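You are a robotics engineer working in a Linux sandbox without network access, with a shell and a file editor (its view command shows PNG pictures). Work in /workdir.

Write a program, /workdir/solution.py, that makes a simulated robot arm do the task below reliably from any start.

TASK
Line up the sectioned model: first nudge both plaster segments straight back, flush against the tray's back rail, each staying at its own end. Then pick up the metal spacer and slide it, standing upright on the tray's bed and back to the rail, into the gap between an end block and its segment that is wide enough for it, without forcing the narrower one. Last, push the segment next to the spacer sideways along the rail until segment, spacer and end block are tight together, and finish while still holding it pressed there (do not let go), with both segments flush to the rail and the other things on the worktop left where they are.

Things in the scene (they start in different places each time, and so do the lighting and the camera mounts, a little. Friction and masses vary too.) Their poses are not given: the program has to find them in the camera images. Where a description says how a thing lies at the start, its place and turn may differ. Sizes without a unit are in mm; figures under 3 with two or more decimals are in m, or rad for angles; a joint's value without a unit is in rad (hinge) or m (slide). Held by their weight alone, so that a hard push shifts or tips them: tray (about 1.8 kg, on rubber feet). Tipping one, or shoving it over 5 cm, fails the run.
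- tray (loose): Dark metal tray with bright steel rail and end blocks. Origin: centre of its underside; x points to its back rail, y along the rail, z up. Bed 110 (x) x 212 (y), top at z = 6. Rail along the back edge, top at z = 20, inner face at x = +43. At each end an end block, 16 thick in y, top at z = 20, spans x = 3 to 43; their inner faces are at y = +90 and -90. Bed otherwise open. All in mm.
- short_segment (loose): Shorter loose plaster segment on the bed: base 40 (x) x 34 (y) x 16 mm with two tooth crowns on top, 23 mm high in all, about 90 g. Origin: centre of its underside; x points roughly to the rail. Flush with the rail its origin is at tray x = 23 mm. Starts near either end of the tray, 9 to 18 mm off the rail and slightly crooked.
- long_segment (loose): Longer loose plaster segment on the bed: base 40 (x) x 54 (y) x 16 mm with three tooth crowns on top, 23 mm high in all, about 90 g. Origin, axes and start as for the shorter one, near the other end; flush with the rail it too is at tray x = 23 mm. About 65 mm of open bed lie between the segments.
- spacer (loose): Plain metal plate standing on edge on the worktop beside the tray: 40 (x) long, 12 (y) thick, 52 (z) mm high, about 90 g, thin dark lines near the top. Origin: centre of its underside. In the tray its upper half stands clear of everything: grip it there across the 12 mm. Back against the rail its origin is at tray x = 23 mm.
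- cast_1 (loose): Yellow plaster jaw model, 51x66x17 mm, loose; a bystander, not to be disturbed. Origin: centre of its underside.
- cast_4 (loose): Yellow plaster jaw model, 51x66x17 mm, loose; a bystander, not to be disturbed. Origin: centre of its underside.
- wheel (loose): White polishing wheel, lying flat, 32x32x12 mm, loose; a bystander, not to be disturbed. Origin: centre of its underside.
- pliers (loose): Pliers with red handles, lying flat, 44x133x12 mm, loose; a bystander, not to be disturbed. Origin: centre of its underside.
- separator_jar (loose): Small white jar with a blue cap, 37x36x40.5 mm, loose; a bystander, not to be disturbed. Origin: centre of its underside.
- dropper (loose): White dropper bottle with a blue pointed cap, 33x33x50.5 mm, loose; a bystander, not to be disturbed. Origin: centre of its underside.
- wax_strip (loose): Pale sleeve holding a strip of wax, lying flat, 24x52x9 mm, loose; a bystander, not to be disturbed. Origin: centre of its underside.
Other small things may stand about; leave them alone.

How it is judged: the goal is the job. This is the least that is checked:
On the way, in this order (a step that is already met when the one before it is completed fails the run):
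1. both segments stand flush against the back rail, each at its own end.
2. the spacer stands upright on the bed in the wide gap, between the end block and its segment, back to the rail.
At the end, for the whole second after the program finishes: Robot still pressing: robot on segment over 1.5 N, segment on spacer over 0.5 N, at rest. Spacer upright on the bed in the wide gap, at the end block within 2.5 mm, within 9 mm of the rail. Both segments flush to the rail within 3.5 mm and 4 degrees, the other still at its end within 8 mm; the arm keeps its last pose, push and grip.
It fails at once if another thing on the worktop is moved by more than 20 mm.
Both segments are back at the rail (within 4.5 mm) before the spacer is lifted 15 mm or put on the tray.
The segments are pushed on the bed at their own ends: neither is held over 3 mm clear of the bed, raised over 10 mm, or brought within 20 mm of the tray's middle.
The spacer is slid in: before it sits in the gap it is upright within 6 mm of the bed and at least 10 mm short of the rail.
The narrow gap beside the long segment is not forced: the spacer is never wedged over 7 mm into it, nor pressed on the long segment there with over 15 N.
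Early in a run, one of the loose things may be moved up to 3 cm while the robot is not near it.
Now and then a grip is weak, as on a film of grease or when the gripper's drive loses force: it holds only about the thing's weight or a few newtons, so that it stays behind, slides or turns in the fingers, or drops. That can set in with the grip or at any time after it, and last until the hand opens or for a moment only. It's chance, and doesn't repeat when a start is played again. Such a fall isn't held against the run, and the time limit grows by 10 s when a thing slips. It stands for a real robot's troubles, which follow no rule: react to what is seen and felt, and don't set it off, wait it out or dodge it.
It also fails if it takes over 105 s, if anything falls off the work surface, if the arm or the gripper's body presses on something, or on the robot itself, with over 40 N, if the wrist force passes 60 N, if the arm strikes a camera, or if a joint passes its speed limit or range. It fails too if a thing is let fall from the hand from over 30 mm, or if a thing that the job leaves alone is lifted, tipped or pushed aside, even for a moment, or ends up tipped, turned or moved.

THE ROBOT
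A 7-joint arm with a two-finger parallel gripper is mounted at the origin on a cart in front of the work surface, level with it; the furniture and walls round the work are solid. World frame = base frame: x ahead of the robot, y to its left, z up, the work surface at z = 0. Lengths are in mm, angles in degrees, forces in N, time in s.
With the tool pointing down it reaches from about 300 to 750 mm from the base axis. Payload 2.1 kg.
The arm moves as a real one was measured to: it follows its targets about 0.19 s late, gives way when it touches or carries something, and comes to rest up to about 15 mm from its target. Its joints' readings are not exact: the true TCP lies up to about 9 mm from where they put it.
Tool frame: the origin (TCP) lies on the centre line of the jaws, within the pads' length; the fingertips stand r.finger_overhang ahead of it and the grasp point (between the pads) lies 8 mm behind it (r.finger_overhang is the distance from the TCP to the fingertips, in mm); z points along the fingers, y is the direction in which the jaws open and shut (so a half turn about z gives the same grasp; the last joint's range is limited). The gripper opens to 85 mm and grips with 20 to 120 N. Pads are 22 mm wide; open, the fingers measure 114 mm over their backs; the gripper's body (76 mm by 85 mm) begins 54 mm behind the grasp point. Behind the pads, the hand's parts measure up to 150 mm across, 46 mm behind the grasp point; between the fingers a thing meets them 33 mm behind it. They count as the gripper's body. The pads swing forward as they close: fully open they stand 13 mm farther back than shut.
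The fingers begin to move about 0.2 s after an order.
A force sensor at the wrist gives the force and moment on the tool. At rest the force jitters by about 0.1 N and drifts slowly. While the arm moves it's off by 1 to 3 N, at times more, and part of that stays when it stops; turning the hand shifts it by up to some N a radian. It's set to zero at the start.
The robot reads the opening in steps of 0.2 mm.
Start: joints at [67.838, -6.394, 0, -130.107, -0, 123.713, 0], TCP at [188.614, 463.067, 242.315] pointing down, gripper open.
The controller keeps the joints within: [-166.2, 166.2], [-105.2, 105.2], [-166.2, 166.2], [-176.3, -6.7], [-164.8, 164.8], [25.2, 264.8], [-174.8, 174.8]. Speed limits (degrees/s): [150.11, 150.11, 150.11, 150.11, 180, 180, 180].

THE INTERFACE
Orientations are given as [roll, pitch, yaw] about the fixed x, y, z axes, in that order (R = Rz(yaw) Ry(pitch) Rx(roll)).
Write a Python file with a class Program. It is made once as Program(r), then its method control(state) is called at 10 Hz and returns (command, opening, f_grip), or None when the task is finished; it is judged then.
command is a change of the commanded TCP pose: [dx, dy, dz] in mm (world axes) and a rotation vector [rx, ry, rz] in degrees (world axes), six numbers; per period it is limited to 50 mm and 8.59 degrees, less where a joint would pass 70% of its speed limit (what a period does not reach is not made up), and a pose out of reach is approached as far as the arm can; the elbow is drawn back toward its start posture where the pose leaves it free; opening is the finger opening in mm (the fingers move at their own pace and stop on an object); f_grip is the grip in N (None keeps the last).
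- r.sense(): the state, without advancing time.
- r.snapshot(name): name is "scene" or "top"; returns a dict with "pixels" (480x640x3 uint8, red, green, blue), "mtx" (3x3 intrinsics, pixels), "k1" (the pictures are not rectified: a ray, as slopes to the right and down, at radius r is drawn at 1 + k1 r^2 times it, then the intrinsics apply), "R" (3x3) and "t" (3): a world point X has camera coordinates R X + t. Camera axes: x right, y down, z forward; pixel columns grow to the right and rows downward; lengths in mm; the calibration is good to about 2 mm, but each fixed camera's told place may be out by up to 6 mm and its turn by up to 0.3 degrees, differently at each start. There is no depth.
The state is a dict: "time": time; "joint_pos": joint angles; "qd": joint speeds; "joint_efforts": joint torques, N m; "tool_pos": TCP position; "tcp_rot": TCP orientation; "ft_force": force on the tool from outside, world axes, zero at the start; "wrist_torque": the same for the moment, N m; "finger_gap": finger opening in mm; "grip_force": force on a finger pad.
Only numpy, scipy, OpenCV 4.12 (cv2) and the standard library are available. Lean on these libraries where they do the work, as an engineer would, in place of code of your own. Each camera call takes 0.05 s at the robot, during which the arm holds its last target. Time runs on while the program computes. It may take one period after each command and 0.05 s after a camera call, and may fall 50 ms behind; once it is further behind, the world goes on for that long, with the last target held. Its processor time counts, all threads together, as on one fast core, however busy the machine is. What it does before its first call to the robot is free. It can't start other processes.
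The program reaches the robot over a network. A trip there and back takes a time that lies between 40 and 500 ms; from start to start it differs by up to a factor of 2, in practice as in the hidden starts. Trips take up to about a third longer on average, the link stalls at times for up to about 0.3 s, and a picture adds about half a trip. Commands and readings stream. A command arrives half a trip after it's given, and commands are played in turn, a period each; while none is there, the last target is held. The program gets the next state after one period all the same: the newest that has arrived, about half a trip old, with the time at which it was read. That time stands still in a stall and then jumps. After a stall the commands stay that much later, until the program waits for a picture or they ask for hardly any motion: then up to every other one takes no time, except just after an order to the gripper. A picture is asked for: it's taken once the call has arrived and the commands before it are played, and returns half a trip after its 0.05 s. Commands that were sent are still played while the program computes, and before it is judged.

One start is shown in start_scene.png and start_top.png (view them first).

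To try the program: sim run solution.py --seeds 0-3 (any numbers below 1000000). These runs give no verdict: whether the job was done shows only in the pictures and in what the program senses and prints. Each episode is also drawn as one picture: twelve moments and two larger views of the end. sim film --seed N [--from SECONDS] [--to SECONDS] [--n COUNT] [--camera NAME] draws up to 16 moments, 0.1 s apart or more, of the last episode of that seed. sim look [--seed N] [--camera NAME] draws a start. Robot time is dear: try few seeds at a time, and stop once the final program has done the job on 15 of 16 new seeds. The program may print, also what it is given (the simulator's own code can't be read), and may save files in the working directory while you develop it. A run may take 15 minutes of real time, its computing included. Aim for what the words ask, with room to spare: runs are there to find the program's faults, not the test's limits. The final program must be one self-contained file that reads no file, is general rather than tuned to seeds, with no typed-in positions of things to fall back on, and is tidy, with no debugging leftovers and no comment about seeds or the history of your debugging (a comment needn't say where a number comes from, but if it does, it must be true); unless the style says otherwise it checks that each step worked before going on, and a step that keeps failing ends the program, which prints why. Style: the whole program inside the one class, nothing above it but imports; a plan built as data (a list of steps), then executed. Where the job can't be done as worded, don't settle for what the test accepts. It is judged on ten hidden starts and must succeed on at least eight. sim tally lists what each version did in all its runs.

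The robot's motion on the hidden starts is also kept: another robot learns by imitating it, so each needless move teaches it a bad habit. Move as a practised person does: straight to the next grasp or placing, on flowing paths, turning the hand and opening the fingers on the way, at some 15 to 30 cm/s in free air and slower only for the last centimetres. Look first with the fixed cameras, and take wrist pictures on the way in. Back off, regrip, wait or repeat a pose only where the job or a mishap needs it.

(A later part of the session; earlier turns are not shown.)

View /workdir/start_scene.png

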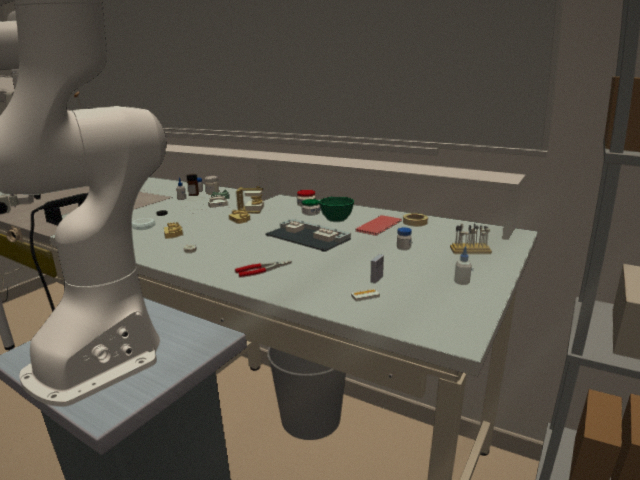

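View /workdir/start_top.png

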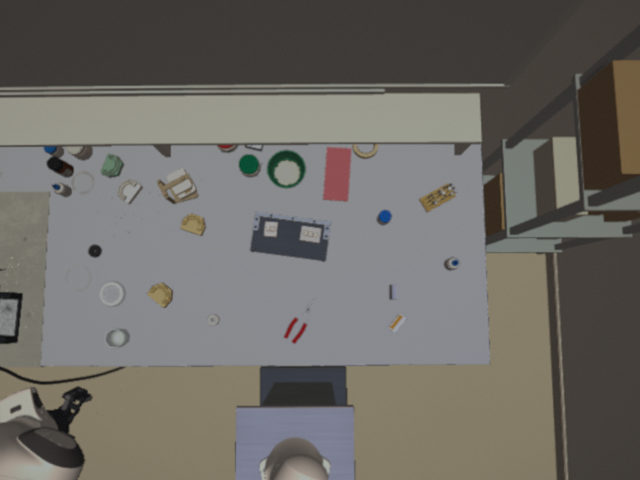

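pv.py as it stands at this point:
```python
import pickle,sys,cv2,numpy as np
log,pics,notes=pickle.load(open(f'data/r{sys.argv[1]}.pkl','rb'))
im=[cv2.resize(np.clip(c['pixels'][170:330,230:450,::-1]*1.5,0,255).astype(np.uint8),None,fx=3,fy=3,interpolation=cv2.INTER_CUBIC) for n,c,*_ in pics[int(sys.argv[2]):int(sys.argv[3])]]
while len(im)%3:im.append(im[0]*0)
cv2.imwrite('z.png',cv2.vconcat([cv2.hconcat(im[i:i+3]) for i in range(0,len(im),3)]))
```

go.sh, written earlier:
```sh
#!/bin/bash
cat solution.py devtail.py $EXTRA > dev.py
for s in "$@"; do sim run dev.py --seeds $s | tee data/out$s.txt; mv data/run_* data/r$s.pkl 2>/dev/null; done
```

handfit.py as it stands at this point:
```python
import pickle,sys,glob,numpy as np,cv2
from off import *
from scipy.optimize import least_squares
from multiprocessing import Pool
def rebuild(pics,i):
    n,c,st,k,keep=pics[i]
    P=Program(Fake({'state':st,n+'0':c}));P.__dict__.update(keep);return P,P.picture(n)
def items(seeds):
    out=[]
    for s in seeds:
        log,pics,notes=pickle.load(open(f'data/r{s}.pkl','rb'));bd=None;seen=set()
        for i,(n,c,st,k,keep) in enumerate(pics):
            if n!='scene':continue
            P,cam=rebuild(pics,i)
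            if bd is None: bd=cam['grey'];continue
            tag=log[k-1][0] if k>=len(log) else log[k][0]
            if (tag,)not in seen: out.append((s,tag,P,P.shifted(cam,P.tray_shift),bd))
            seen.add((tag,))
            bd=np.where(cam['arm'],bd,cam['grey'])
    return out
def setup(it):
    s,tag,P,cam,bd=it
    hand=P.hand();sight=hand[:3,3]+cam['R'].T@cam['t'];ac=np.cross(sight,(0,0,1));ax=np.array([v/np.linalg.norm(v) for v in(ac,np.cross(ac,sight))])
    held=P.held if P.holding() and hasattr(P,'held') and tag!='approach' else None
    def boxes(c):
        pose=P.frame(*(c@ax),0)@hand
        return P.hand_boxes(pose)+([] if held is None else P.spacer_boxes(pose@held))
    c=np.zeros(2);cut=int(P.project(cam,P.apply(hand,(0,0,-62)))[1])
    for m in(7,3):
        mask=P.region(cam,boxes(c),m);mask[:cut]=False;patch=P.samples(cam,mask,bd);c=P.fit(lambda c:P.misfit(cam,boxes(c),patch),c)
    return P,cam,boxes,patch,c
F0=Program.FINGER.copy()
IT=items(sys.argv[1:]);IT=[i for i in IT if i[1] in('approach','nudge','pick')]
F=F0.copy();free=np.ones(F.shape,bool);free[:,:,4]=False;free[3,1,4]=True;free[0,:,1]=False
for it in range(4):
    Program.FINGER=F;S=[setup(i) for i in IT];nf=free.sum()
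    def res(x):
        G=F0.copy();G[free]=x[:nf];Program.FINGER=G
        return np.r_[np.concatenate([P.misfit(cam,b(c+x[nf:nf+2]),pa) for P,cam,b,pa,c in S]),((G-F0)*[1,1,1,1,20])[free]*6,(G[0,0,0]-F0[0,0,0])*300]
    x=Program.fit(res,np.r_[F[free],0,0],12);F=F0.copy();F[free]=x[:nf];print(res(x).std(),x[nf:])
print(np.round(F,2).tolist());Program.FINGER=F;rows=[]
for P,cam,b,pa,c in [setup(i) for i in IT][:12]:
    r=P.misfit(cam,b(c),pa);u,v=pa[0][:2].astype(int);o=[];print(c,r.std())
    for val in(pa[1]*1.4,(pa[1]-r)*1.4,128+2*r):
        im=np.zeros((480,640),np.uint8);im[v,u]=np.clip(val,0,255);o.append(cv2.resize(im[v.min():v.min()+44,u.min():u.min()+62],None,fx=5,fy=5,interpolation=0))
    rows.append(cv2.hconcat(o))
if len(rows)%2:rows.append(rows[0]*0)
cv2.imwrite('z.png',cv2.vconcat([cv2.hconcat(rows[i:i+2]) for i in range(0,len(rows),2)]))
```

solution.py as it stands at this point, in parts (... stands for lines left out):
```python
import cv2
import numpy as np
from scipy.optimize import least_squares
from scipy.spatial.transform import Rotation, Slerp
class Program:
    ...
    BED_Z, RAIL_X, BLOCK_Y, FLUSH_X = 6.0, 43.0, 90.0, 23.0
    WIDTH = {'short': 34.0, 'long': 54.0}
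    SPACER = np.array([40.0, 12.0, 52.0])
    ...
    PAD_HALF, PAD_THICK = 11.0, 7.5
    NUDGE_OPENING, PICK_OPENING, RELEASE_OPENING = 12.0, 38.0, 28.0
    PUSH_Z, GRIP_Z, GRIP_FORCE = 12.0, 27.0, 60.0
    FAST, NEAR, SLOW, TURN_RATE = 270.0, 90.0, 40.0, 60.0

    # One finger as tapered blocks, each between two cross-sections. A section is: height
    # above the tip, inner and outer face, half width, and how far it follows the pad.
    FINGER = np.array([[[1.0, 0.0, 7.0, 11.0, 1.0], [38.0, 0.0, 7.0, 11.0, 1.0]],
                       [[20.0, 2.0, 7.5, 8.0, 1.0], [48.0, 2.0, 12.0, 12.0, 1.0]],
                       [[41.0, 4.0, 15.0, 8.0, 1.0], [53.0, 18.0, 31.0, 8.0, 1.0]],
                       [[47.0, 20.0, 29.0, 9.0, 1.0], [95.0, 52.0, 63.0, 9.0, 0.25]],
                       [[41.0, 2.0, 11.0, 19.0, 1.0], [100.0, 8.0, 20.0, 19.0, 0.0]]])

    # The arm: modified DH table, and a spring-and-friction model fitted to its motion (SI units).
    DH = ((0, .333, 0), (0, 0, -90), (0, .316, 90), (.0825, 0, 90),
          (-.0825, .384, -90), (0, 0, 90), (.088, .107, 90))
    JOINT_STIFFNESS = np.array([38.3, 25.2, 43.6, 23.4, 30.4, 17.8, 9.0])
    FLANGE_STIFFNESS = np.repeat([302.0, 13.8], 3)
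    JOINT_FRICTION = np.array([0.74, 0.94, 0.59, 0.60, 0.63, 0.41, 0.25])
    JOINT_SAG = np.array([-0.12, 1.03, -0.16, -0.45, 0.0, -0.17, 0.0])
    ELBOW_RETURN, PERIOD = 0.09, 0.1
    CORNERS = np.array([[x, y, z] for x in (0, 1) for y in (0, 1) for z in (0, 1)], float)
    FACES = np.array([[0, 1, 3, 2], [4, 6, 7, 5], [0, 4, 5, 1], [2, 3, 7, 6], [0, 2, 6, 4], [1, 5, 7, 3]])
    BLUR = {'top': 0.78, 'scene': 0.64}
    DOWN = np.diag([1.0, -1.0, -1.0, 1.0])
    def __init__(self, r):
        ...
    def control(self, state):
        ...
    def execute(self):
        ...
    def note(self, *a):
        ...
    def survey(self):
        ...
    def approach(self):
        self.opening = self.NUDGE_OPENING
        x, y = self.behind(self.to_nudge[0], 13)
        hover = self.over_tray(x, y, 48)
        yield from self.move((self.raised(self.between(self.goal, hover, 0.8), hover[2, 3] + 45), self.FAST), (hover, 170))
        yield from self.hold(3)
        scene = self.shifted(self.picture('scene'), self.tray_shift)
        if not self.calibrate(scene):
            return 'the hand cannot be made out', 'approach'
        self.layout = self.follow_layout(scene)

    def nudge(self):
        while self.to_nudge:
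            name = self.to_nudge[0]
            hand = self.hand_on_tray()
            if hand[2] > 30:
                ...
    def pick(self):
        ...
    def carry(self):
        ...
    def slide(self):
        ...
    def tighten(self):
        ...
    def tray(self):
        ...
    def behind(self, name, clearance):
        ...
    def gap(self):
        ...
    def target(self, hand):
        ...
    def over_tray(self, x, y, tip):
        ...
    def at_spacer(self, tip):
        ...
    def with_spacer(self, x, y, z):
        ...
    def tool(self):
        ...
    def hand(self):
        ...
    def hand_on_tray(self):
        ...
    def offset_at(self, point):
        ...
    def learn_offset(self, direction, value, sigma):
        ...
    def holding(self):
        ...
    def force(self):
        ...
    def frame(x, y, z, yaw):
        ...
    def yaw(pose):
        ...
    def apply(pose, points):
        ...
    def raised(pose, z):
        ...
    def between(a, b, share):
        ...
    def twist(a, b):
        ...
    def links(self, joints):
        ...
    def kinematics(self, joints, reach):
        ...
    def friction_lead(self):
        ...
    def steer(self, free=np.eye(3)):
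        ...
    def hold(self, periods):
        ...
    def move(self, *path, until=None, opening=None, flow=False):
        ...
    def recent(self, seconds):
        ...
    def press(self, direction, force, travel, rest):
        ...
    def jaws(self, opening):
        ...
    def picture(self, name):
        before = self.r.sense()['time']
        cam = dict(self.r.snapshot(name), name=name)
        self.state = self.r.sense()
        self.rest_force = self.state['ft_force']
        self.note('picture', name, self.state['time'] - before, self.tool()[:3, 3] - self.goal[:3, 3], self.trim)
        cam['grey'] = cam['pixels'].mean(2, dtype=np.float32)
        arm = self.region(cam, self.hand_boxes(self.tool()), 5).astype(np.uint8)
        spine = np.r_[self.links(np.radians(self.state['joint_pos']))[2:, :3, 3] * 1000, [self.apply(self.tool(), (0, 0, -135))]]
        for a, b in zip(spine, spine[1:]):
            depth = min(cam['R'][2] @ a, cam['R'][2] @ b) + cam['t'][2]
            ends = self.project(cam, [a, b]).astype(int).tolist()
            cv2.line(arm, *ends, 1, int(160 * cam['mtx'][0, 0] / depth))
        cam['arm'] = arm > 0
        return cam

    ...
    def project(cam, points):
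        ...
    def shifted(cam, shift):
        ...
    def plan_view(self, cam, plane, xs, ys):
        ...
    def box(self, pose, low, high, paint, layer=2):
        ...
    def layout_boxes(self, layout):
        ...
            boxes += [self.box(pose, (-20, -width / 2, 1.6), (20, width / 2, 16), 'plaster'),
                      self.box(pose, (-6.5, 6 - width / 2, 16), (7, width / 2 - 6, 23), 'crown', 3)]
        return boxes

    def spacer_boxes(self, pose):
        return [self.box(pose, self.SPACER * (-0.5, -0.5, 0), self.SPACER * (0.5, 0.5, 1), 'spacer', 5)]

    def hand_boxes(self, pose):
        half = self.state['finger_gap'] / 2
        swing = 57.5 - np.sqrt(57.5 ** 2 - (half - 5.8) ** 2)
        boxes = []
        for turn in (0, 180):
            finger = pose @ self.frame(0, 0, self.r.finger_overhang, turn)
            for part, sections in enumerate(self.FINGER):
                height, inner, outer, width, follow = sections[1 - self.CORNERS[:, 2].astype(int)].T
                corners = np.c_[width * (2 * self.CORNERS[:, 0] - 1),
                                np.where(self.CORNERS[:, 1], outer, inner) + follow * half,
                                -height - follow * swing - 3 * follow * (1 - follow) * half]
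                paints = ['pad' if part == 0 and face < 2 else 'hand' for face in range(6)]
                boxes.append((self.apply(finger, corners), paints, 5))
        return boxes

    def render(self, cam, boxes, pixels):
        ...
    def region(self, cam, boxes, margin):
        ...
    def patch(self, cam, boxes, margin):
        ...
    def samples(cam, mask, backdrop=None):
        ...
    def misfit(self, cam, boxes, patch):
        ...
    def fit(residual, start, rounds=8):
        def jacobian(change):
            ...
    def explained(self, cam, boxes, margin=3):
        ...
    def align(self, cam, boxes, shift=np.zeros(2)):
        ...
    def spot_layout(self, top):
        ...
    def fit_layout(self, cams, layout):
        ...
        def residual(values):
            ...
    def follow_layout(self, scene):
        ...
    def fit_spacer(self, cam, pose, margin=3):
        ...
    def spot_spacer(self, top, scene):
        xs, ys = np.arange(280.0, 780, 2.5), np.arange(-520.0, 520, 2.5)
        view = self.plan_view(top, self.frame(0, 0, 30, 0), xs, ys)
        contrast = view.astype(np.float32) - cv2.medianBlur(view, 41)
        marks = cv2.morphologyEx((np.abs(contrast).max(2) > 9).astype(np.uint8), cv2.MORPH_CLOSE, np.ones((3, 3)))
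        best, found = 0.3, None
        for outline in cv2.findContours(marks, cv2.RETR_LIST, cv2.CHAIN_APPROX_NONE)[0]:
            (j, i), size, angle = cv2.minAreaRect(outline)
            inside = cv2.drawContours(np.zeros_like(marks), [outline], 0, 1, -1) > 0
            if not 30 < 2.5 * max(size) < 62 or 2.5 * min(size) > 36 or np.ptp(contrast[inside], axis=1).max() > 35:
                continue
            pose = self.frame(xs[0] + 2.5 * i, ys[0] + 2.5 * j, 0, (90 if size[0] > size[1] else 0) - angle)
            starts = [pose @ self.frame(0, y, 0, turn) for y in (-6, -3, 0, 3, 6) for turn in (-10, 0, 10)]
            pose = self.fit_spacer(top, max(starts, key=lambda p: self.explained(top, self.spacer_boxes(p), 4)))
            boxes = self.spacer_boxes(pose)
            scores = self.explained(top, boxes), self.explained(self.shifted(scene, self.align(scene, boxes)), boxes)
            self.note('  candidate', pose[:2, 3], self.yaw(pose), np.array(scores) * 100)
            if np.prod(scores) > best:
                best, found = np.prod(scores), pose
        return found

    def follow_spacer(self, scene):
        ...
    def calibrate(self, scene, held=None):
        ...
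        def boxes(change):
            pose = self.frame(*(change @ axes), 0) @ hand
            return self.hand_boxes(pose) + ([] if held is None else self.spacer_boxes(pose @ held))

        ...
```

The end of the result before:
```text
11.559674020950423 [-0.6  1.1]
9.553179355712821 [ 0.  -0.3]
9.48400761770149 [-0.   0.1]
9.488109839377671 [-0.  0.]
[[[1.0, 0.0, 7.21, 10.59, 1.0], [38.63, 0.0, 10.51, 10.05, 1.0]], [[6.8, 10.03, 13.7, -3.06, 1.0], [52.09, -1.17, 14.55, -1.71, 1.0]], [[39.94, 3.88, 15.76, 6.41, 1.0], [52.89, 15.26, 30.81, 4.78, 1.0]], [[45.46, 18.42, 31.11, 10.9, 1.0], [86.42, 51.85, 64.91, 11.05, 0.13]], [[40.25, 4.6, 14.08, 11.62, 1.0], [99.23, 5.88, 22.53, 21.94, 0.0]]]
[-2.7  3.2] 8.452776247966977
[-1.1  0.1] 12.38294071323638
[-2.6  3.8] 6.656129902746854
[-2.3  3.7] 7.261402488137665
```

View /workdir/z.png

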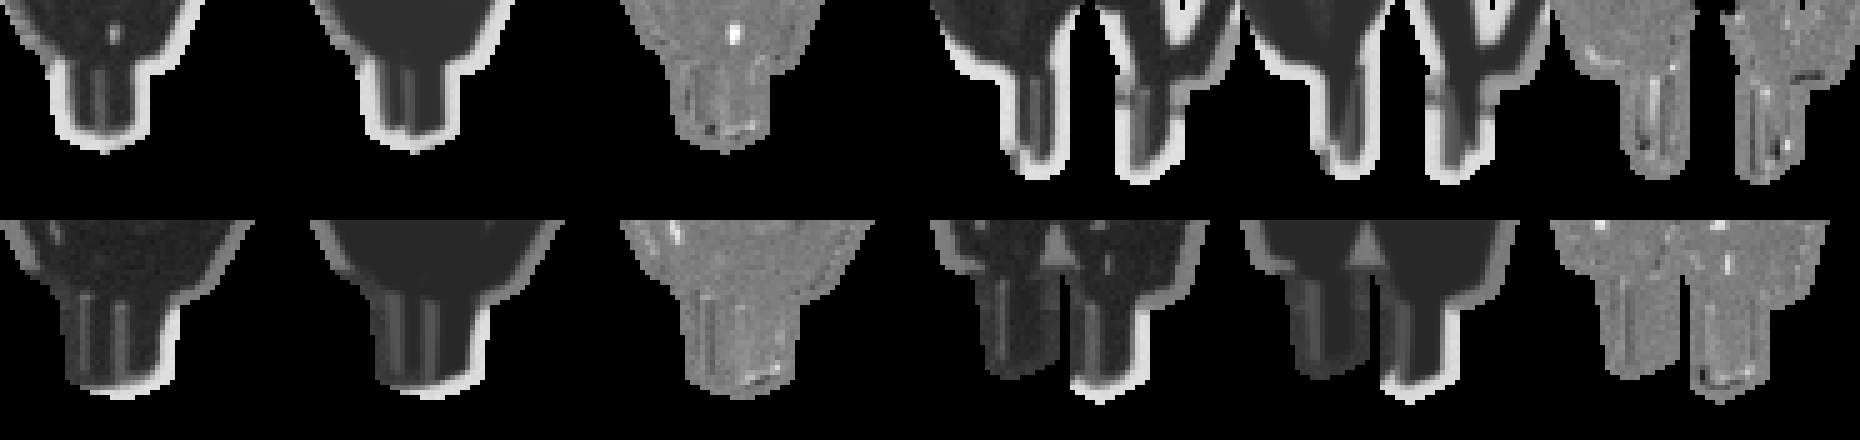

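```bash
cd /workdir; python3 - <<'E'
s=open('solution.py').read()
s=s.replace("[[20.0, 2.0, 7.5, 8.0, 1.0], [48.0, 2.0, 12.0, 12.0, 1.0]]","[[5.0, 5.0, 10.0, 7.0, 1.0], [48.0, 4.0, 14.0, 7.0, 1.0]]")
s=s.replace("""            for part, sections in enumerate(self.FINGER):""","""            near = finger[:3, 1] @ cam['R'][2] < 0
            for part, sections in enumerate(self.FINGER):""")
s=s.replace("paints, 5))","paints, 4 + 3 * near + (part == 0)))").replace("'spacer', 5)","'spacer', 6)")
s=s.replace("def hand_boxes(self, pose)","def hand_boxes(self, cam, pose)").replace("hand_boxes(self.tool())","hand_boxes(cam, self.tool())").replace("self.hand_boxes(pose)","self.hand_boxes(scene, pose)")
s=s.replace("""            scores = self.explained(top""","""            if self.explained(top, boxes) < 0.7:
                continue
            scores = self.explained(top""")
s=s.replace("""        self.layout = self.follow_layout(scene)
""","""        self.layout = self.follow_layout(scene)
        view = self.shifted(scene, self.spacer_shift - self.tray_shift)
        self.note('spacer explained', self.explained(view, self.spacer_boxes(self.spacer)))
        if self.explained(view, self.spacer_boxes(self.spacer)) < 0.6:
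            found = self.spot_spacer(self.picture('top'), view)
            self.spacer = self.spacer if found is None else found
""")
open('solution.py','w').write(s)
E
sed -i 's/P.hand_boxes(pose)/P.hand_boxes(cam,pose)/' handfit.py
cat > setf.py <<'E'
import sys,numpy as np
F=np.array(eval([l for l in sys.stdin if l.startswith('[[[')][0]));F[...,:4]=F[...,:4].round(1)+0.
s=open('solution.py').read();a=s.index("    FINGER = ");b=s.index("\n\n",a)
open('solution.py','w').write(s[:a]+"    FINGER = np.array(["+",\n                       ".join(str(p.tolist()) for p in F)+"])"+s[b:])
E
export OMP_NUM_THREADS=1 OPENBLAS_NUM_THREADS=1; python3 handfit.py 0 a b | tee hf.txt; python3 setf.py < hf.txt; ./go.sh 0
```

```text
9.213443548144937 [-0.3  0.5]
9.004673237711033 [ 0. -0.]
9.004929743115659 [0. 0.]
8.922679256797679 [0.  0.2]
[[[1.0, 0.0, 6.8, 10.63, 1.0], [38.43, 0.0, 9.12, 9.57, 1.0]], [[6.71, 5.32, 13.4, 4.47, 1.0], [51.2, 0.22, 13.69, 7.07, 1.0]], [[39.02, 3.97, 16.06, 4.21, 1.0], [52.81, 16.62, 30.89, 5.34, 1.0]], [[45.56, 18.57, 31.14, 10.78, 1.0], [86.29, 51.7, 64.81, 11.11, 0.14]], [[40.56, 4.93, 13.87, 12.06, 1.0], [99.34, 4.89, 22.76, 20.51, 0.0]]]
[-2.7  3.1] 8.56908934578916
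[-1.1  0.2] 11.503521668068291
[-2.7  3.6] 6.694934199816547
[-2.4  3.6] 7.157836421282808
seed 0: ran (27.81 s, 0.68 s of it while the program computed)
  peaks (forces smoothed over 0.04 s; joint_speed as a share of its limit): {'wrist_N': 5.09, 'joint_speed': 0.4}
  printed:
    0.0 STEP survey
    0.3 picture top 0.33 [ 0.  0. -0.] [0. 0. 0.]
    0.8 picture scene 0.46 [ 0.  0. -0.] [0. 0. 0.]
    0.8 layout {'tray': '[561.1   9.3 -14. ]', 'long': '[12.2 56.2 -3.5]', 'short': '[  9.8 -54.2   1.9]'} [ 463.2 -211.6    0. ] 17.90 [ 1.6 -0.3] [ 2.5 -0.1]
    0.8 STEP approach
    4.5 picture scene 0.47 [-0.5  0.6  0.7] [-0. -0.  0.]
    4.5 hand seen [-2.8  3.1] 8.67
    4.5 offset [-0.   3.4  2.4]
    4.5 tray explained 0.98
    4.5 tray change {'tray': '[-0.2 -0.  -0.4]', 'long': '[ 0.2  0.9 -1.2]', 'short': '[ 0.6 -0.  -0. ]'}
    4.5 spacer explained 0.12
    5.1 picture top 0.44 [-0.3  0.3  1. ] [-0. -0.  0.]
    5.1 STEP nudge
    7.2 nudged long True 0.74 [-8.7 55.8 13. ] [-2.7  0.2  1.9]
    9.7 nudged short True 0.96 [ -9.  -53.5  13.3] [-2.7  0.4  1.7]
    9.7 STEP pick
    11.9 picture top 0.51 [ 0.5 -1.  -0.9] [ 0.7 -0.6 -1.1]
    12.4 picture scene 0.48 [ 0.8 -1.2 -0.7] [ 0.7 -0.6 -1.1]
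    12.4 hand seen [-1.5  0.3] 14.23
    12.4 offset [2.7 5.3 1.8]
    12.4 layout {'tray': '[561.    9.3 -14.1]', 'long': '[23.1 56.6 -0.4]', 'short': '[ 23.  -54.9  -0.7]'} ['-80.97', '18.06']
    12.4 spacer explained 0.98
    12.4 spacer change [-0.8 -0.3] 0.52
    14.6 gripped 10.97 61.32 [ 1.3 -0.2 -0.7]
    14.6 STEP carry
    17.2 picture scene 0.51 [-0.6  1.6 -1.5] [-1.2 -0.7 -0.3]
    17.2 hand seen [-0.3  0.5] 8.16
    17.2 offset [1.9 5.  2. ]
    17.2 STEP slide
    21.0 slid True [ 31.4 -81.7   6.8] -80.97 [-2.8  0.4  2.4]
    21.1 STEP tighten
    24.6 tight True [ 21.8 -32.3  11.7] -36.50 [0.3 3.7 0.5]
    25.2 picture scene 0.60 [2.1 9.3 0.1] [ 0.3 -1.7 -0.1]
    25.2 hand seen [-0.4  1.3] 17.58
    25.2 offset [1.7 5.2 2.5]
    26.2 tight True [ 21.8 -32.2  12.6] -36.50 [ 0.2 -0.1 -0.1]
    Done: segment, spacer and end block are pressed together.
seed 0 drawn, picture: /workdir/pics/film_29_0.png
1 run
```

View /workdir/pics/film_29_0.png

```bash
cd /workdir; cat > lg.py <<'E'
import pickle,sys,numpy as np
from solution import *
np.set_printoptions(precision=1,suppress=True,linewidth=200,floatmode='fixed')
log,pics,notes=pickle.load(open(f'data/r{sys.argv[1]}.pkl','rb'))
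k=notes[-1][3];t=k['layout']['tray'];T=Program.frame(*t[:2],0,t[2]);Ti=np.linalg.inv(T)
W=lambda p:Program.apply(Ti,p+np.array([1,*(p[:2]-k['centre'])])@k['offset'].reshape(3,3))-(0,0,11)
for tag,s,g,sent,trim,out in log:
    if float(sys.argv[2])<=s['time']<=float(sys.argv[3]): print(tag[:3],'%.2f'%s['time'],W(g[:3,3]),W(s['tool_pos']),np.r_[s['tcp_rot'][0]%360-180,s['tcp_rot'][1],s['tcp_rot'][2]-t[2]],s['ft_force']@T[:3,:3],'%.1f %.0f'%(s['finger_gap'],s['grip_force']),trim)
E
python3 lg.py 0 13 25.3; python3 pv.py 0 5 9
```

View /workdir/z.png

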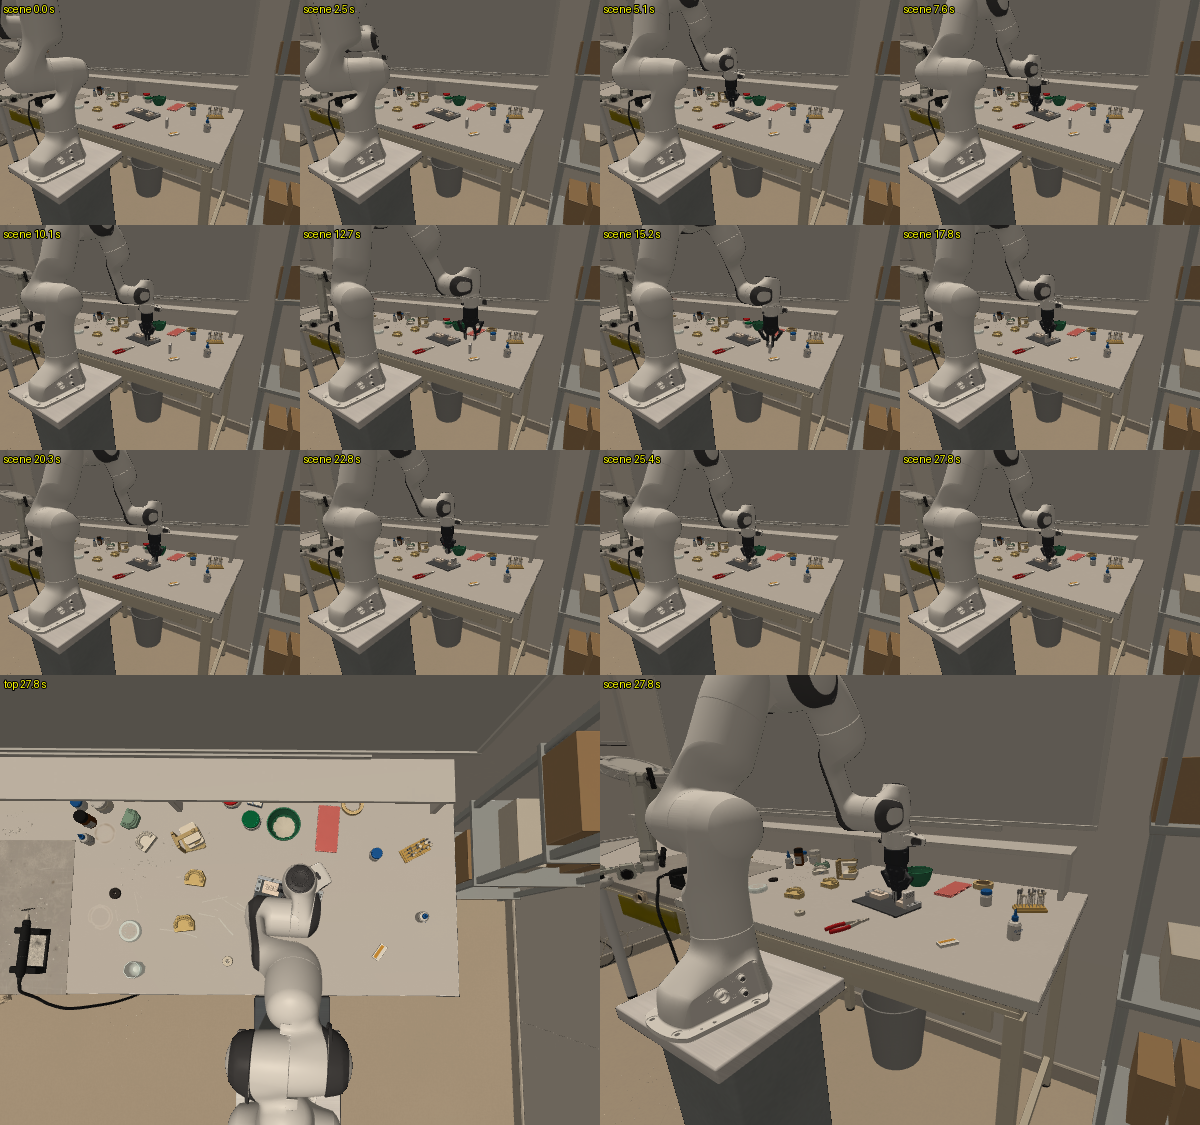

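```text
pic 13.07 [ -34.0 -253.6   45.0] [ -33.2 -253.0   71.5] [-0.1 -0.1 31.6] [ 0.9 -0.1  0.1] 38.1 0 [ 0.5 -0.4 -1.2]
pic 13.19 [ -34.0 -253.6   38.1] [ -32.9 -252.7   70.3] [-0.1 -0.1 31.6] [ 0.7 -0.0  0.5] 38.1 0 [ 0.4 -0.3 -1.2]
pic 13.28 [ -34.0 -253.6   32.7] [ -32.6 -252.2   67.9] [-0.1 -0.1 31.9] [ 0.6 -0.2 -0.1] 38.1 0 [ 0.2 -0.3 -1.2]
pic 13.39 [ -34.0 -253.6   29.2] [ -32.3 -252.0   63.1] [-0.1 -0.2 32.0] [ 1.1 -0.1  0.2] 38.1 0 [-0.0 -0.3 -1.2]
pic 13.48 [ -34.0 -253.6   27.5] [ -32.3 -252.3   57.5] [-0.1 -0.2 32.1] [-0.0  0.1  0.3] 38.1 0 [-0.2 -0.4 -1.2]
pic 13.57 [ -34.0 -253.6   27.3] [ -32.5 -252.7   51.0] [-0.1 -0.2 32.1] [ 0.7 -0.3 -0.2] 38.1 0 [-0.4 -0.4 -1.2]
pic 13.68 [ -34.0 -253.6   27.3] [ -32.9 -252.9   43.0] [-0.1 -0.2 32.1] [1.2 0.0 0.1] 38.1 0 [-0.5 -0.5 -1.2]
pic 13.79 [ -34.0 -253.6   27.3] [ -33.4 -252.8   35.6] [-0.0 -0.1 32.1] [ 0.4 -1.2  0.4] 38.1 0 [-0.6 -0.5 -1.2]
pic 13.89 [ -34.0 -253.6   27.3] [ -33.9 -252.9   30.2] [-0.0 -0.0 32.1] [ 0.6 -0.4 -0.3] 38.1 0 [-0.6 -0.6 -1.2]
pic 13.98 [ -34.0 -253.6   27.3] [ -34.2 -253.0   27.1] [-0.0  0.0 32.1] [ 0.3 -0.3  0.5] 38.1 0 [-0.6 -0.7 -1.1]
pic 14.08 [ -34.0 -253.6   27.3] [ -34.3 -253.1   25.7] [-0.0  0.0 32.1] [ 0.6 -0.1  0.2] 38.1 0 [-0.6 -0.7 -1.0]
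pic 14.18 [ -34.0 -253.6   27.3] [ -34.0 -253.1   25.7] [-0.1  0.0 32.1] [ 0.6 -0.0  0.1] 38.1 0 [-0.6 -0.8 -0.8]
pic 14.28 [ -34.0 -253.6   27.3] [ -33.6 -253.2   26.0] [-0.1 -0.0 32.1] [ 0.7 -0.1  0.0] 35.6 0 [-0.6 -0.8 -0.7]
pic 14.38 [ -34.0 -253.6   27.3] [ -33.4 -253.3   26.1] [-0.1 -0.0 32.1] [ 0.7 -0.3  0.0] 20.9 0 [-0.7 -0.8 -0.6]
pic 14.48 [ -34.0 -253.6   27.3] [ -32.9 -253.4   26.5] [-0.1 -0.1 32.1] [ 0.6 -0.1  0.0] 11.0 61 [-0.8 -0.8 -0.5]
car 14.59 [ -34.0 -253.6   29.2] [ -32.7 -253.5   26.6] [-0.2 -0.1 32.1] [ 0.7 -0.1 -0.9] 11.0 61 [-1.0 -0.8 -0.4]
car 14.68 [ -34.0 -253.6   34.0] [ -32.7 -253.6   26.6] [-0.2 -0.1 32.1] [ 0.7 -0.2 -0.8] 11.0 61 [-1.1 -0.8 -0.3]
car 14.78 [ -34.0 -253.6   41.7] [ -32.8 -253.7   26.5] [-0.1 -0.1 32.0] [ 0.6 -0.2 -0.7] 11.6 25 [-1.2 -0.7 -0.3]
car 14.88 [ -34.0 -252.2   51.3] [ -32.8 -253.7   26.5] [-0.1 -0.1 32.0] [ 0.7 -0.3 -0.8] 11.6 24 [-1.2 -0.7 -0.3]
car 14.99 [ -33.9 -245.3   58.9] [ -32.8 -253.7   26.5] [-0.1 -0.2 32.0] [ 0.7 -0.2 -0.8] 11.6 24 [-1.2 -0.7 -0.3]
car 15.08 [ -33.6 -232.7   63.6] [ -32.6 -253.6   26.8] [-0.1 -0.2 32.0] [ 0.3  0.0 -1.1] 11.6 24 [-1.2 -0.7 -0.3]
car 15.17 [ -33.3 -214.2   65.3] [ -32.2 -253.7   28.4] [-0.2 -0.3 32.0] [ 0.3  0.1 -1.1] 11.6 24 [-1.2 -0.7 -0.3]
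car 15.26 [ -32.9 -192.3   65.4] [ -32.3 -253.6   31.9] [-0.2 -0.3 32.1] [ 0.5 -0.4 -1.6] 11.6 24 [-1.2 -0.7 -0.3]
car 15.39 [ -32.4 -170.3   65.4] [ -32.0 -252.2   41.3] [-0.2 -0.3 32.2] [ 1.3 -1.4 -0.7] 11.6 24 [-1.2 -0.7 -0.3]
car 15.48 [ -32.0 -148.4   65.4] [ -31.2 -248.6   49.8] [-0.2 -0.3 32.1] [ 0.5 -0.9 -0.0] 11.6 24 [-1.2 -0.7 -0.3]
car 15.57 [ -31.5 -128.5   64.6] [ -30.7 -242.0   57.8] [-0.2 -0.4 30.7] [ 0.6 -2.1 -0.1] 11.6 24 [-1.2 -0.7 -0.3]
car 15.68 [ -30.7 -112.6   62.3] [ -30.4 -229.8   64.0] [-0.2 -0.6 27.8] [ 2.1 -1.3 -0.7] 11.6 24 [-1.2 -0.7 -0.3]
car 15.78 [ -29.6 -100.7   58.4] [ -30.2 -209.4   66.9] [-0.2 -0.7 23.9] [ 1.7 -0.0 -0.4] 11.6 24 [-1.2 -0.7 -0.3]
car 15.86 [-28.3 -92.9  52.9] [ -30.6 -191.9   67.0] [-0.1 -0.6 21.1] [ 1.6  0.1 -1.6] 11.6 24 [-1.2 -0.7 -0.3]
car 15.98 [-27.2 -87.3  47.7] [ -31.4 -161.4   66.0] [ 0.1 -0.4 16.3] [ 1.1 -0.4 -0.7] 11.6 24 [-1.2 -0.7 -0.3]
car 16.07 [-26.3 -83.4  44.1] [ -31.3 -140.4   65.6] [ 0.1 -0.4 12.7] [ 2.0 -0.2 -0.1] 11.6 24 [-1.2 -0.7 -0.3]
car 16.17 [-25.9 -81.2  42.1] [ -31.9 -122.3   64.6] [ 0.1 -0.2  9.1] [ 0.6 -0.7 -0.6] 11.6 24 [-1.2 -0.7 -0.3]
car 16.27 [-25.8 -80.7  41.7] [ -32.3 -105.5   62.2] [ 0.1 -0.2  6.1] [ 1.4 -0.6 -1.0] 11.6 24 [-1.2 -0.7 -0.3]
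car 16.38 [-25.8 -80.7  41.7] [-31.9 -94.1  58.1] [ 0.1 -0.2  4.1] [ 0.2 -0.9 -0.6] 11.6 24 [-1.2 -0.7 -0.3]
car 16.48 [-25.8 -80.7  41.7] [-31.2 -87.6  53.1] [ 0.1 -0.2  2.6] [ 1.2 -0.2 -1.2] 11.6 24 [-1.2 -0.7 -0.3]
car 16.57 [-25.8 -80.7  41.7] [-30.3 -83.8  48.1] [ 0.1 -0.1  1.6] [ 0.5 -0.6 -1.0] 11.6 24 [-1.2 -0.7 -0.3]
sli 16.68 [-25.7 -80.7  41.2] [-29.4 -81.1  43.6] [ 0.1 -0.0  0.9] [ 0.5 -0.0 -0.6] 11.6 24 [-1.1 -0.9 -0.2]
sli 17.27 [-25.5 -80.7  39.9] [-26.7 -79.2  40.1] [ 0.1 -0.0  0.1] [ 0.9 -0.6 -0.7] 11.6 24 [-1.1 -1.1 -0.1]
sli 17.39 [-25.0 -80.7  38.0] [-26.7 -79.2  40.1] [ 0.1 -0.0  0.1] [ 1.0 -0.8 -0.6] 11.6 24 [-1.0 -1.2 -0.1]
sli 17.49 [-24.2 -80.8  35.9] [-26.7 -79.2  40.1] [ 0.1 -0.0  0.1] [ 0.9 -0.7 -0.8] 11.6 24 [-0.9 -1.4 -0.1]
sli 17.60 [-23.0 -80.8  34.0] [-26.7 -79.2  40.1] [ 0.1 -0.0  0.1] [ 0.9 -0.8 -0.8] 11.6 24 [-0.8 -1.6 -0.1]
sli 17.68 [-21.3 -80.8  32.9] [-26.7 -79.2  40.1] [ 0.1 -0.0  0.1] [ 0.7 -0.7 -0.8] 11.6 24 [-0.8 -1.8 -0.1]
sli 17.79 [-19.2 -80.8  32.3] [-26.7 -79.2  40.0] [ 0.1 -0.0  0.1] [ 0.9 -0.8 -0.6] 11.6 24 [-0.7 -1.9 -0.0]
sli 17.88 [-17.0 -80.8  32.1] [-26.7 -79.2  39.4] [ 0.1 -0.1  0.1] [ 0.9 -0.5 -0.8] 11.6 24 [-0.6 -2.1  0.0]
sli 17.99 [-14.2 -80.8  32.1] [-26.3 -79.1  37.7] [ 0.1 -0.1  0.1] [ 0.5 -0.5 -0.7] 11.6 24 [-0.5 -2.3  0.0]
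sli 18.08 [-11.0 -80.8  32.1] [-25.7 -79.1  35.9] [ 0.1 -0.1  0.1] [ 0.9 -0.4 -0.8] 11.6 24 [-0.4 -2.5  0.1]
sli 18.18 [ -7.5 -80.8  32.1] [-24.6 -79.1  34.1] [ 0.1 -0.0  0.1] [ 0.7 -1.1 -1.2] 11.6 24 [-0.4 -2.7  0.2]
sli 18.29 [ -3.5 -80.7  32.1] [-22.6 -79.5  32.8] [ 0.1 -0.0  0.0] [ 0.6 -0.6  1.0] 11.6 24 [-0.4 -2.8  0.2]
sli 18.38 [  0.5 -80.7  32.1] [-19.8 -80.2  32.8] [ 0.1 -0.2 -0.1] [ 1.3 -0.3 -0.1] 11.6 24 [-0.4 -2.9  0.2]
sli 18.49 [  4.5 -80.7  32.1] [-16.4 -81.4  32.7] [ 0.1 -0.3 -0.1] [ 0.8 -0.7 -0.8] 11.6 24 [-0.4 -2.8  0.1]
sli 18.58 [  8.4 -80.7  32.1] [-13.3 -82.1  32.7] [ 0.1 -0.5 -0.2] [ 0.5 -0.5 -0.4] 11.6 24 [-0.3 -2.7  0.1]
sli 18.68 [ 12.4 -80.7  32.2] [ -9.9 -82.5  32.8] [ 0.1 -0.5 -0.2] [ 0.5 -0.5 -0.9] 11.6 24 [-0.3 -2.5  0.0]
sli 18.77 [ 16.4 -80.7  32.2] [ -6.9 -82.6  32.8] [ 0.1 -0.6 -0.2] [ 0.7 -0.9 -0.4] 11.6 24 [-0.3 -2.3 -0.1]
sli 18.88 [ 19.9 -80.7  32.2] [ -2.5 -82.7  32.8] [ 0.1 -0.6 -0.2] [ 0.9 -0.2 -0.6] 11.6 24 [-0.2 -2.1 -0.1]
sli 18.99 [ 22.4 -80.7  32.2] [  1.8 -82.7  32.8] [ 0.1 -0.6 -0.2] [ 0.9 -1.1 -0.9] 11.6 24 [-0.2 -2.0 -0.2]
sli 19.09 [ 23.8 -80.7  32.2] [  5.8 -82.7  32.8] [ 0.2 -0.6 -0.2] [ 0.6 -1.1 -1.0] 11.6 24 [-0.1 -1.8 -0.3]
sli 19.19 [ 24.2 -80.7  32.2] [  9.8 -82.6  32.8] [ 0.2 -0.6 -0.3] [ 0.2 -0.6 -0.2] 11.6 24 [-0.1 -1.6 -0.3]
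sli 19.30 [ 24.2 -80.7  32.2] [ 14.1 -82.4  32.8] [ 0.2 -0.6 -0.3] [ 0.2 -0.8 -0.4] 11.6 24 [-0.1 -1.6 -0.3]
sli 19.39 [ 24.2 -80.7  32.2] [ 17.6 -82.2  32.8] [ 0.2 -0.6 -0.3] [ 0.7 -0.7 -0.7] 11.6 24 [-0.1 -1.6 -0.3]
sli 19.48 [ 26.7 -80.7  32.2] [ 20.7 -82.0  32.8] [ 0.2 -0.6 -0.3] [ 0.6 -0.8 -0.2] 11.6 24 [-0.1 -1.6 -0.3]
sli 19.57 [ 29.1 -80.7  32.2] [ 23.1 -81.8  32.8] [ 0.2 -0.6 -0.3] [ 1.1 -0.7  0.1] 11.6 24 [-0.1 -1.6 -0.3]
sli 19.69 [ 30.9 -80.7  32.2] [ 24.9 -81.6  32.8] [ 0.2 -0.6 -0.3] [-0.2 -0.9  1.4] 11.6 24 [-0.1 -1.6 -0.3]
sli 19.78 [ 30.9 -80.7  32.2] [ 24.9 -81.6  32.8] [ 0.2 -0.5 -0.3] [ 0.2 -0.6  0.7] 11.6 24 [-0.1 -1.6 -0.3]
sli 19.88 [ 30.9 -80.7  32.2] [ 25.0 -81.6  32.8] [ 0.2 -0.5 -0.3] [-0.1 -0.8  0.5] 11.6 24 [-0.1 -1.6 -0.3]
sli 19.98 [ 31.4 -80.7  32.2] [ 25.1 -81.6  32.9] [ 0.1 -0.4 -0.2] [-0.5 -1.0  0.6] 11.6 24 [-0.1 -1.6 -0.3]
sli 20.09 [ 32.5 -80.6  32.2] [ 26.2 -81.6  33.0] [ 0.1 -0.3 -0.2] [-0.2 -0.9  0.5] 11.6 24 [-0.1 -1.6 -0.3]
sli 20.19 [ 34.2 -80.6  32.2] [ 27.9 -81.6  33.3] [ 0.1 -0.3 -0.2] [-0.4 -0.8  1.1] 11.6 24 [-0.1 -1.6 -0.3]
sli 20.27 [ 35.3 -80.6  32.3] [ 29.1 -81.5  33.3] [ 0.1 -0.3 -0.2] [-0.3 -1.1  0.9] 11.6 24 [-0.1 -1.6 -0.3]
sli 20.38 [ 36.3 -80.6  32.3] [ 30.0 -81.5  33.3] [ 0.1 -0.3 -0.2] [-0.4 -1.0  1.1] 11.6 24 [-0.1 -1.6 -0.3]
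sli 20.48 [ 36.6 -80.6  32.3] [ 30.3 -81.5  33.3] [ 0.1 -0.3 -0.2] [-0.5 -1.0  1.0] 11.6 24 [-0.1 -1.6 -0.3]
sli 20.59 [ 37.2 -80.6  32.3] [ 30.9 -81.5  33.3] [ 0.1 -0.3 -0.2] [-0.1 -0.9  0.6] 11.6 24 [-0.1 -1.6 -0.3]
sli 20.69 [ 38.3 -80.6  32.3] [ 32.0 -81.5  33.4] [ 0.1 -0.3 -0.2] [ 0.0 -0.7  0.5] 11.6 24 [-0.1 -1.6 -0.3]
sli 20.77 [ 38.7 -80.6  32.3] [ 32.4 -81.5  33.5] [ 0.1 -0.2 -0.2] [-1.4 -1.0  1.2] 11.0 65 [-0.1 -1.6 -0.3]
sli 20.89 [ 38.8 -80.6  32.3] [ 32.6 -81.5  33.5] [ 0.1 -0.1 -0.2] [-1.6 -1.0  1.5] 11.0 65 [-0.1 -1.6 -0.3]
sli 20.99 [ 32.6 -81.5  33.5] [ 32.6 -81.5  33.5] [ 0.1  0.0 -0.2] [-1.9 -0.9  1.7] 11.0 65 [-0.1 -1.6 -0.3]
tig 21.08 [ 32.6 -81.5  33.5] [ 32.7 -81.5  33.5] [ 0.1  0.1 -0.2] [-2.1 -1.0  1.7] 11.0 65 [-0.1 -1.6 -0.3]
tig 21.18 [ 32.6 -81.5  33.5] [ 32.7 -81.5  33.6] [ 0.1  0.1 -0.2] [-2.5 -0.8  2.0] 11.0 65 [-0.1 -1.6 -0.3]
tig 21.27 [ 32.6 -81.5  33.5] [ 32.8 -81.5  33.6] [ 0.1  0.2 -0.2] [-2.6 -0.8  2.1] 11.0 65 [-0.1 -1.6 -0.3]
tig 21.38 [ 32.6 -81.5  35.5] [ 32.8 -81.5  33.6] [ 0.1  0.3 -0.2] [-3.0 -0.8  1.8] 11.0 65 [-0.1 -1.6 -0.3]
tig 21.48 [ 32.6 -81.5  40.2] [ 32.5 -81.5  33.6] [ 0.1  0.3 -0.2] [ 0.0 -0.8  0.1] 11.0 65 [-0.1 -1.6 -0.3]
tig 21.59 [ 32.6 -81.5  47.9] [ 32.4 -81.5  33.6] [ 0.1  0.1 -0.3] [ 0.5 -0.6 -0.6] 11.6 35 [-0.0 -1.6 -0.3]
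tig 21.68 [ 32.5 -80.8  57.7] [ 32.7 -81.4  33.6] [ 0.2  0.0 -0.3] [ 0.8 -0.3 -0.0] 24.2 0 [-0.0 -1.6 -0.3]
tig 21.79 [ 31.8 -76.8  65.5] [ 33.0 -81.4  33.8] [ 0.2 -0.1 -0.3] [ 0.8 -0.3 -0.0] 27.9 0 [-0.0 -1.6 -0.3]
tig 21.89 [ 30.4 -69.2  70.4] [ 33.4 -81.3  34.5] [ 0.2 -0.1 -0.3] [ 0.9 -0.7 -0.2] 27.9 0 [-0.0 -1.6 -0.3]
tig 21.99 [ 28.3 -58.0  72.4] [ 34.4 -81.2  36.5] [ 0.2 -0.3 -0.3] [ 0.8 -0.7  0.1] 27.9 0 [-0.0 -1.6 -0.3]
tig 22.07 [ 25.7 -44.3  72.5] [ 35.0 -81.2  39.5] [ 0.2 -0.4 -0.3] [ 1.2 -0.6  0.2] 27.9 0 [-0.0 -1.6 -0.3]
tig 22.19 [ 23.5 -32.6  72.5] [ 35.4 -80.9  48.0] [ 0.2 -0.5 -0.3] [ 0.9 -0.5 -0.9] 27.9 0 [-0.0 -1.6 -0.3]
tig 22.29 [ 22.0 -24.5  72.5] [ 35.5 -78.8  57.2] [ 0.2 -0.5 -0.1] [ 0.7 -0.9  0.0] 27.9 0 [-0.0 -1.6 -0.3]
tig 22.39 [ 21.2 -20.1  72.5] [ 35.1 -73.8  66.2] [ 0.2 -0.6  0.0] [ 0.5 -0.4  0.0] 27.9 0 [-0.0 -1.6 -0.3]
tig 22.50 [ 21.0 -19.1  72.5] [ 33.5 -64.7  73.0] [ 0.2 -0.7  0.0] [ 0.6 -1.4  1.0] 26.5 0 [-0.0 -1.6 -0.3]
tig 22.60 [ 21.0 -19.1  70.4] [ 31.2 -52.8  75.5] [ 0.2 -0.9  0.0] [-0.3 -1.0  1.2] 12.2 0 [-0.0 -1.6 -0.3]
tig 22.69 [ 21.0 -19.1  65.2] [ 28.1 -40.4  75.3] [ 0.2 -0.8  0.1] [ 0.7 -0.8  1.2] 0.4 0 [-0.0 -1.6 -0.3]
tig 22.79 [ 21.0 -19.1  56.8] [ 25.1 -28.3  74.8] [ 0.2 -0.7  0.2] [ 0.8 -0.2 -0.4] 0.0 0 [-0.0 -1.6 -0.3]
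tig 22.87 [ 21.0 -19.1  45.8] [ 23.7 -21.5  74.8] [ 0.2 -0.7  0.2] [ 1.3  1.1 -0.2] 0.0 0 [-0.0 -1.6 -0.3]
tig 22.98 [ 21.0 -19.1  35.6] [ 22.6 -16.5  74.8] [ 0.2 -0.7  0.2] [ 0.3 -0.1 -0.1] 0.0 0 [-0.0 -1.6 -0.3]
tig 23.09 [ 21.0 -19.1  27.0] [ 22.2 -16.4  74.0] [ 0.2 -0.6  0.1] [ 0.7 -0.8  0.5] 0.0 0 [-0.0 -1.6 -0.3]
tig 23.20 [ 21.0 -19.3  20.3] [ 21.1 -16.7  70.5] [ 0.2 -0.4  0.1] [ 0.1 -0.5  0.6] 0.0 0 [-0.0 -1.6 -0.3]
tig 23.27 [ 21.0 -20.2  16.1] [ 20.7 -16.8  67.0] [ 0.2 -0.3  0.1] [ 0.6 -0.8  0.9] 0.0 0 [-0.0 -1.6 -0.3]
tig 23.38 [ 21.1 -21.9  13.5] [ 20.5 -17.3  58.4] [ 0.1 -0.3  0.1] [ 1.0 -0.3  0.6] 0.0 0 [-0.0 -1.6 -0.3]
tig 23.50 [ 21.3 -24.3  12.5] [ 20.3 -18.3  45.3] [-0.0 -0.2  0.0] [ 0.3  0.5 -0.4] 0.0 0 [-0.0 -1.6 -0.3]
tig 23.60 [ 21.4 -27.3  12.5] [ 19.8 -18.9  34.3] [-0.1 -0.2  0.0] [ 1.6 -0.4  0.1] 0.0 0 [-0.0 -1.6 -0.3]
tig 23.69 [ 21.6 -30.3  12.5] [ 19.5 -19.2  25.5] [-0.1 -0.1  0.0] [-0.7 -1.2 -0.2] 0.0 0 [-0.0 -1.6 -0.3]
tig 23.77 [ 21.7 -33.3  12.5] [ 19.5 -19.3  19.4] [-0.1 -0.1  0.0] [0.8 0.2 0.4] 0.0 0 [-0.0 -1.6 -0.3]
tig 23.89 [ 21.8 -36.0  12.5] [ 19.8 -20.8  14.0] [-0.0 -0.1 -0.1] [ 0.9 -0.3 -0.2] 0.0 0 [ 0.1 -1.6 -0.3]
tig 23.99 [ 21.9 -37.8  12.5] [ 20.3 -23.7  11.9] [-0.0 -0.1 -0.2] [ 0.7 -0.5 -0.4] 0.0 0 [ 0.2 -1.7 -0.2]
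tig 24.06 [ 22.0 -38.9  12.5] [ 20.7 -26.1  11.7] [-0.0 -0.1 -0.2] [ 0.5 -0.1 -0.3] -0.0 0 [ 0.2 -1.7 -0.2]
tig 24.06 [ 22.0 -39.2  12.5] [ 20.7 -26.1  11.7] [-0.0 -0.1 -0.2] [ 0.5 -0.1 -0.3] -0.0 0 [ 0.3 -1.7 -0.1]
tig 24.06 [ 22.0 -39.2  12.5] [ 20.7 -26.1  11.7] [-0.0 -0.1 -0.2] [ 0.5 -0.1 -0.3] -0.0 0 [ 0.3 -1.7 -0.1]
tig 24.39 [ 22.0 -41.7  12.5] [ 21.8 -32.0  12.1] [ 0.0 -0.1 -0.1] [ 0.2  2.6 -0.3] -0.0 2 [ 0.3 -1.7 -0.1]
tig 24.49 [ 22.0 -41.7  12.5] [ 21.8 -32.0  12.2] [ 0.1 -0.1 -0.1] [ 0.4  2.3 -0.3] -0.0 1 [ 0.3 -1.7 -0.1]
tig 24.60 [ 22.0 -41.7  12.5] [ 21.8 -32.1  12.2] [ 0.1 -0.1 -0.0] [ 0.3  3.0 -0.2] -0.0 2 [ 0.3 -1.8 -0.1]
```

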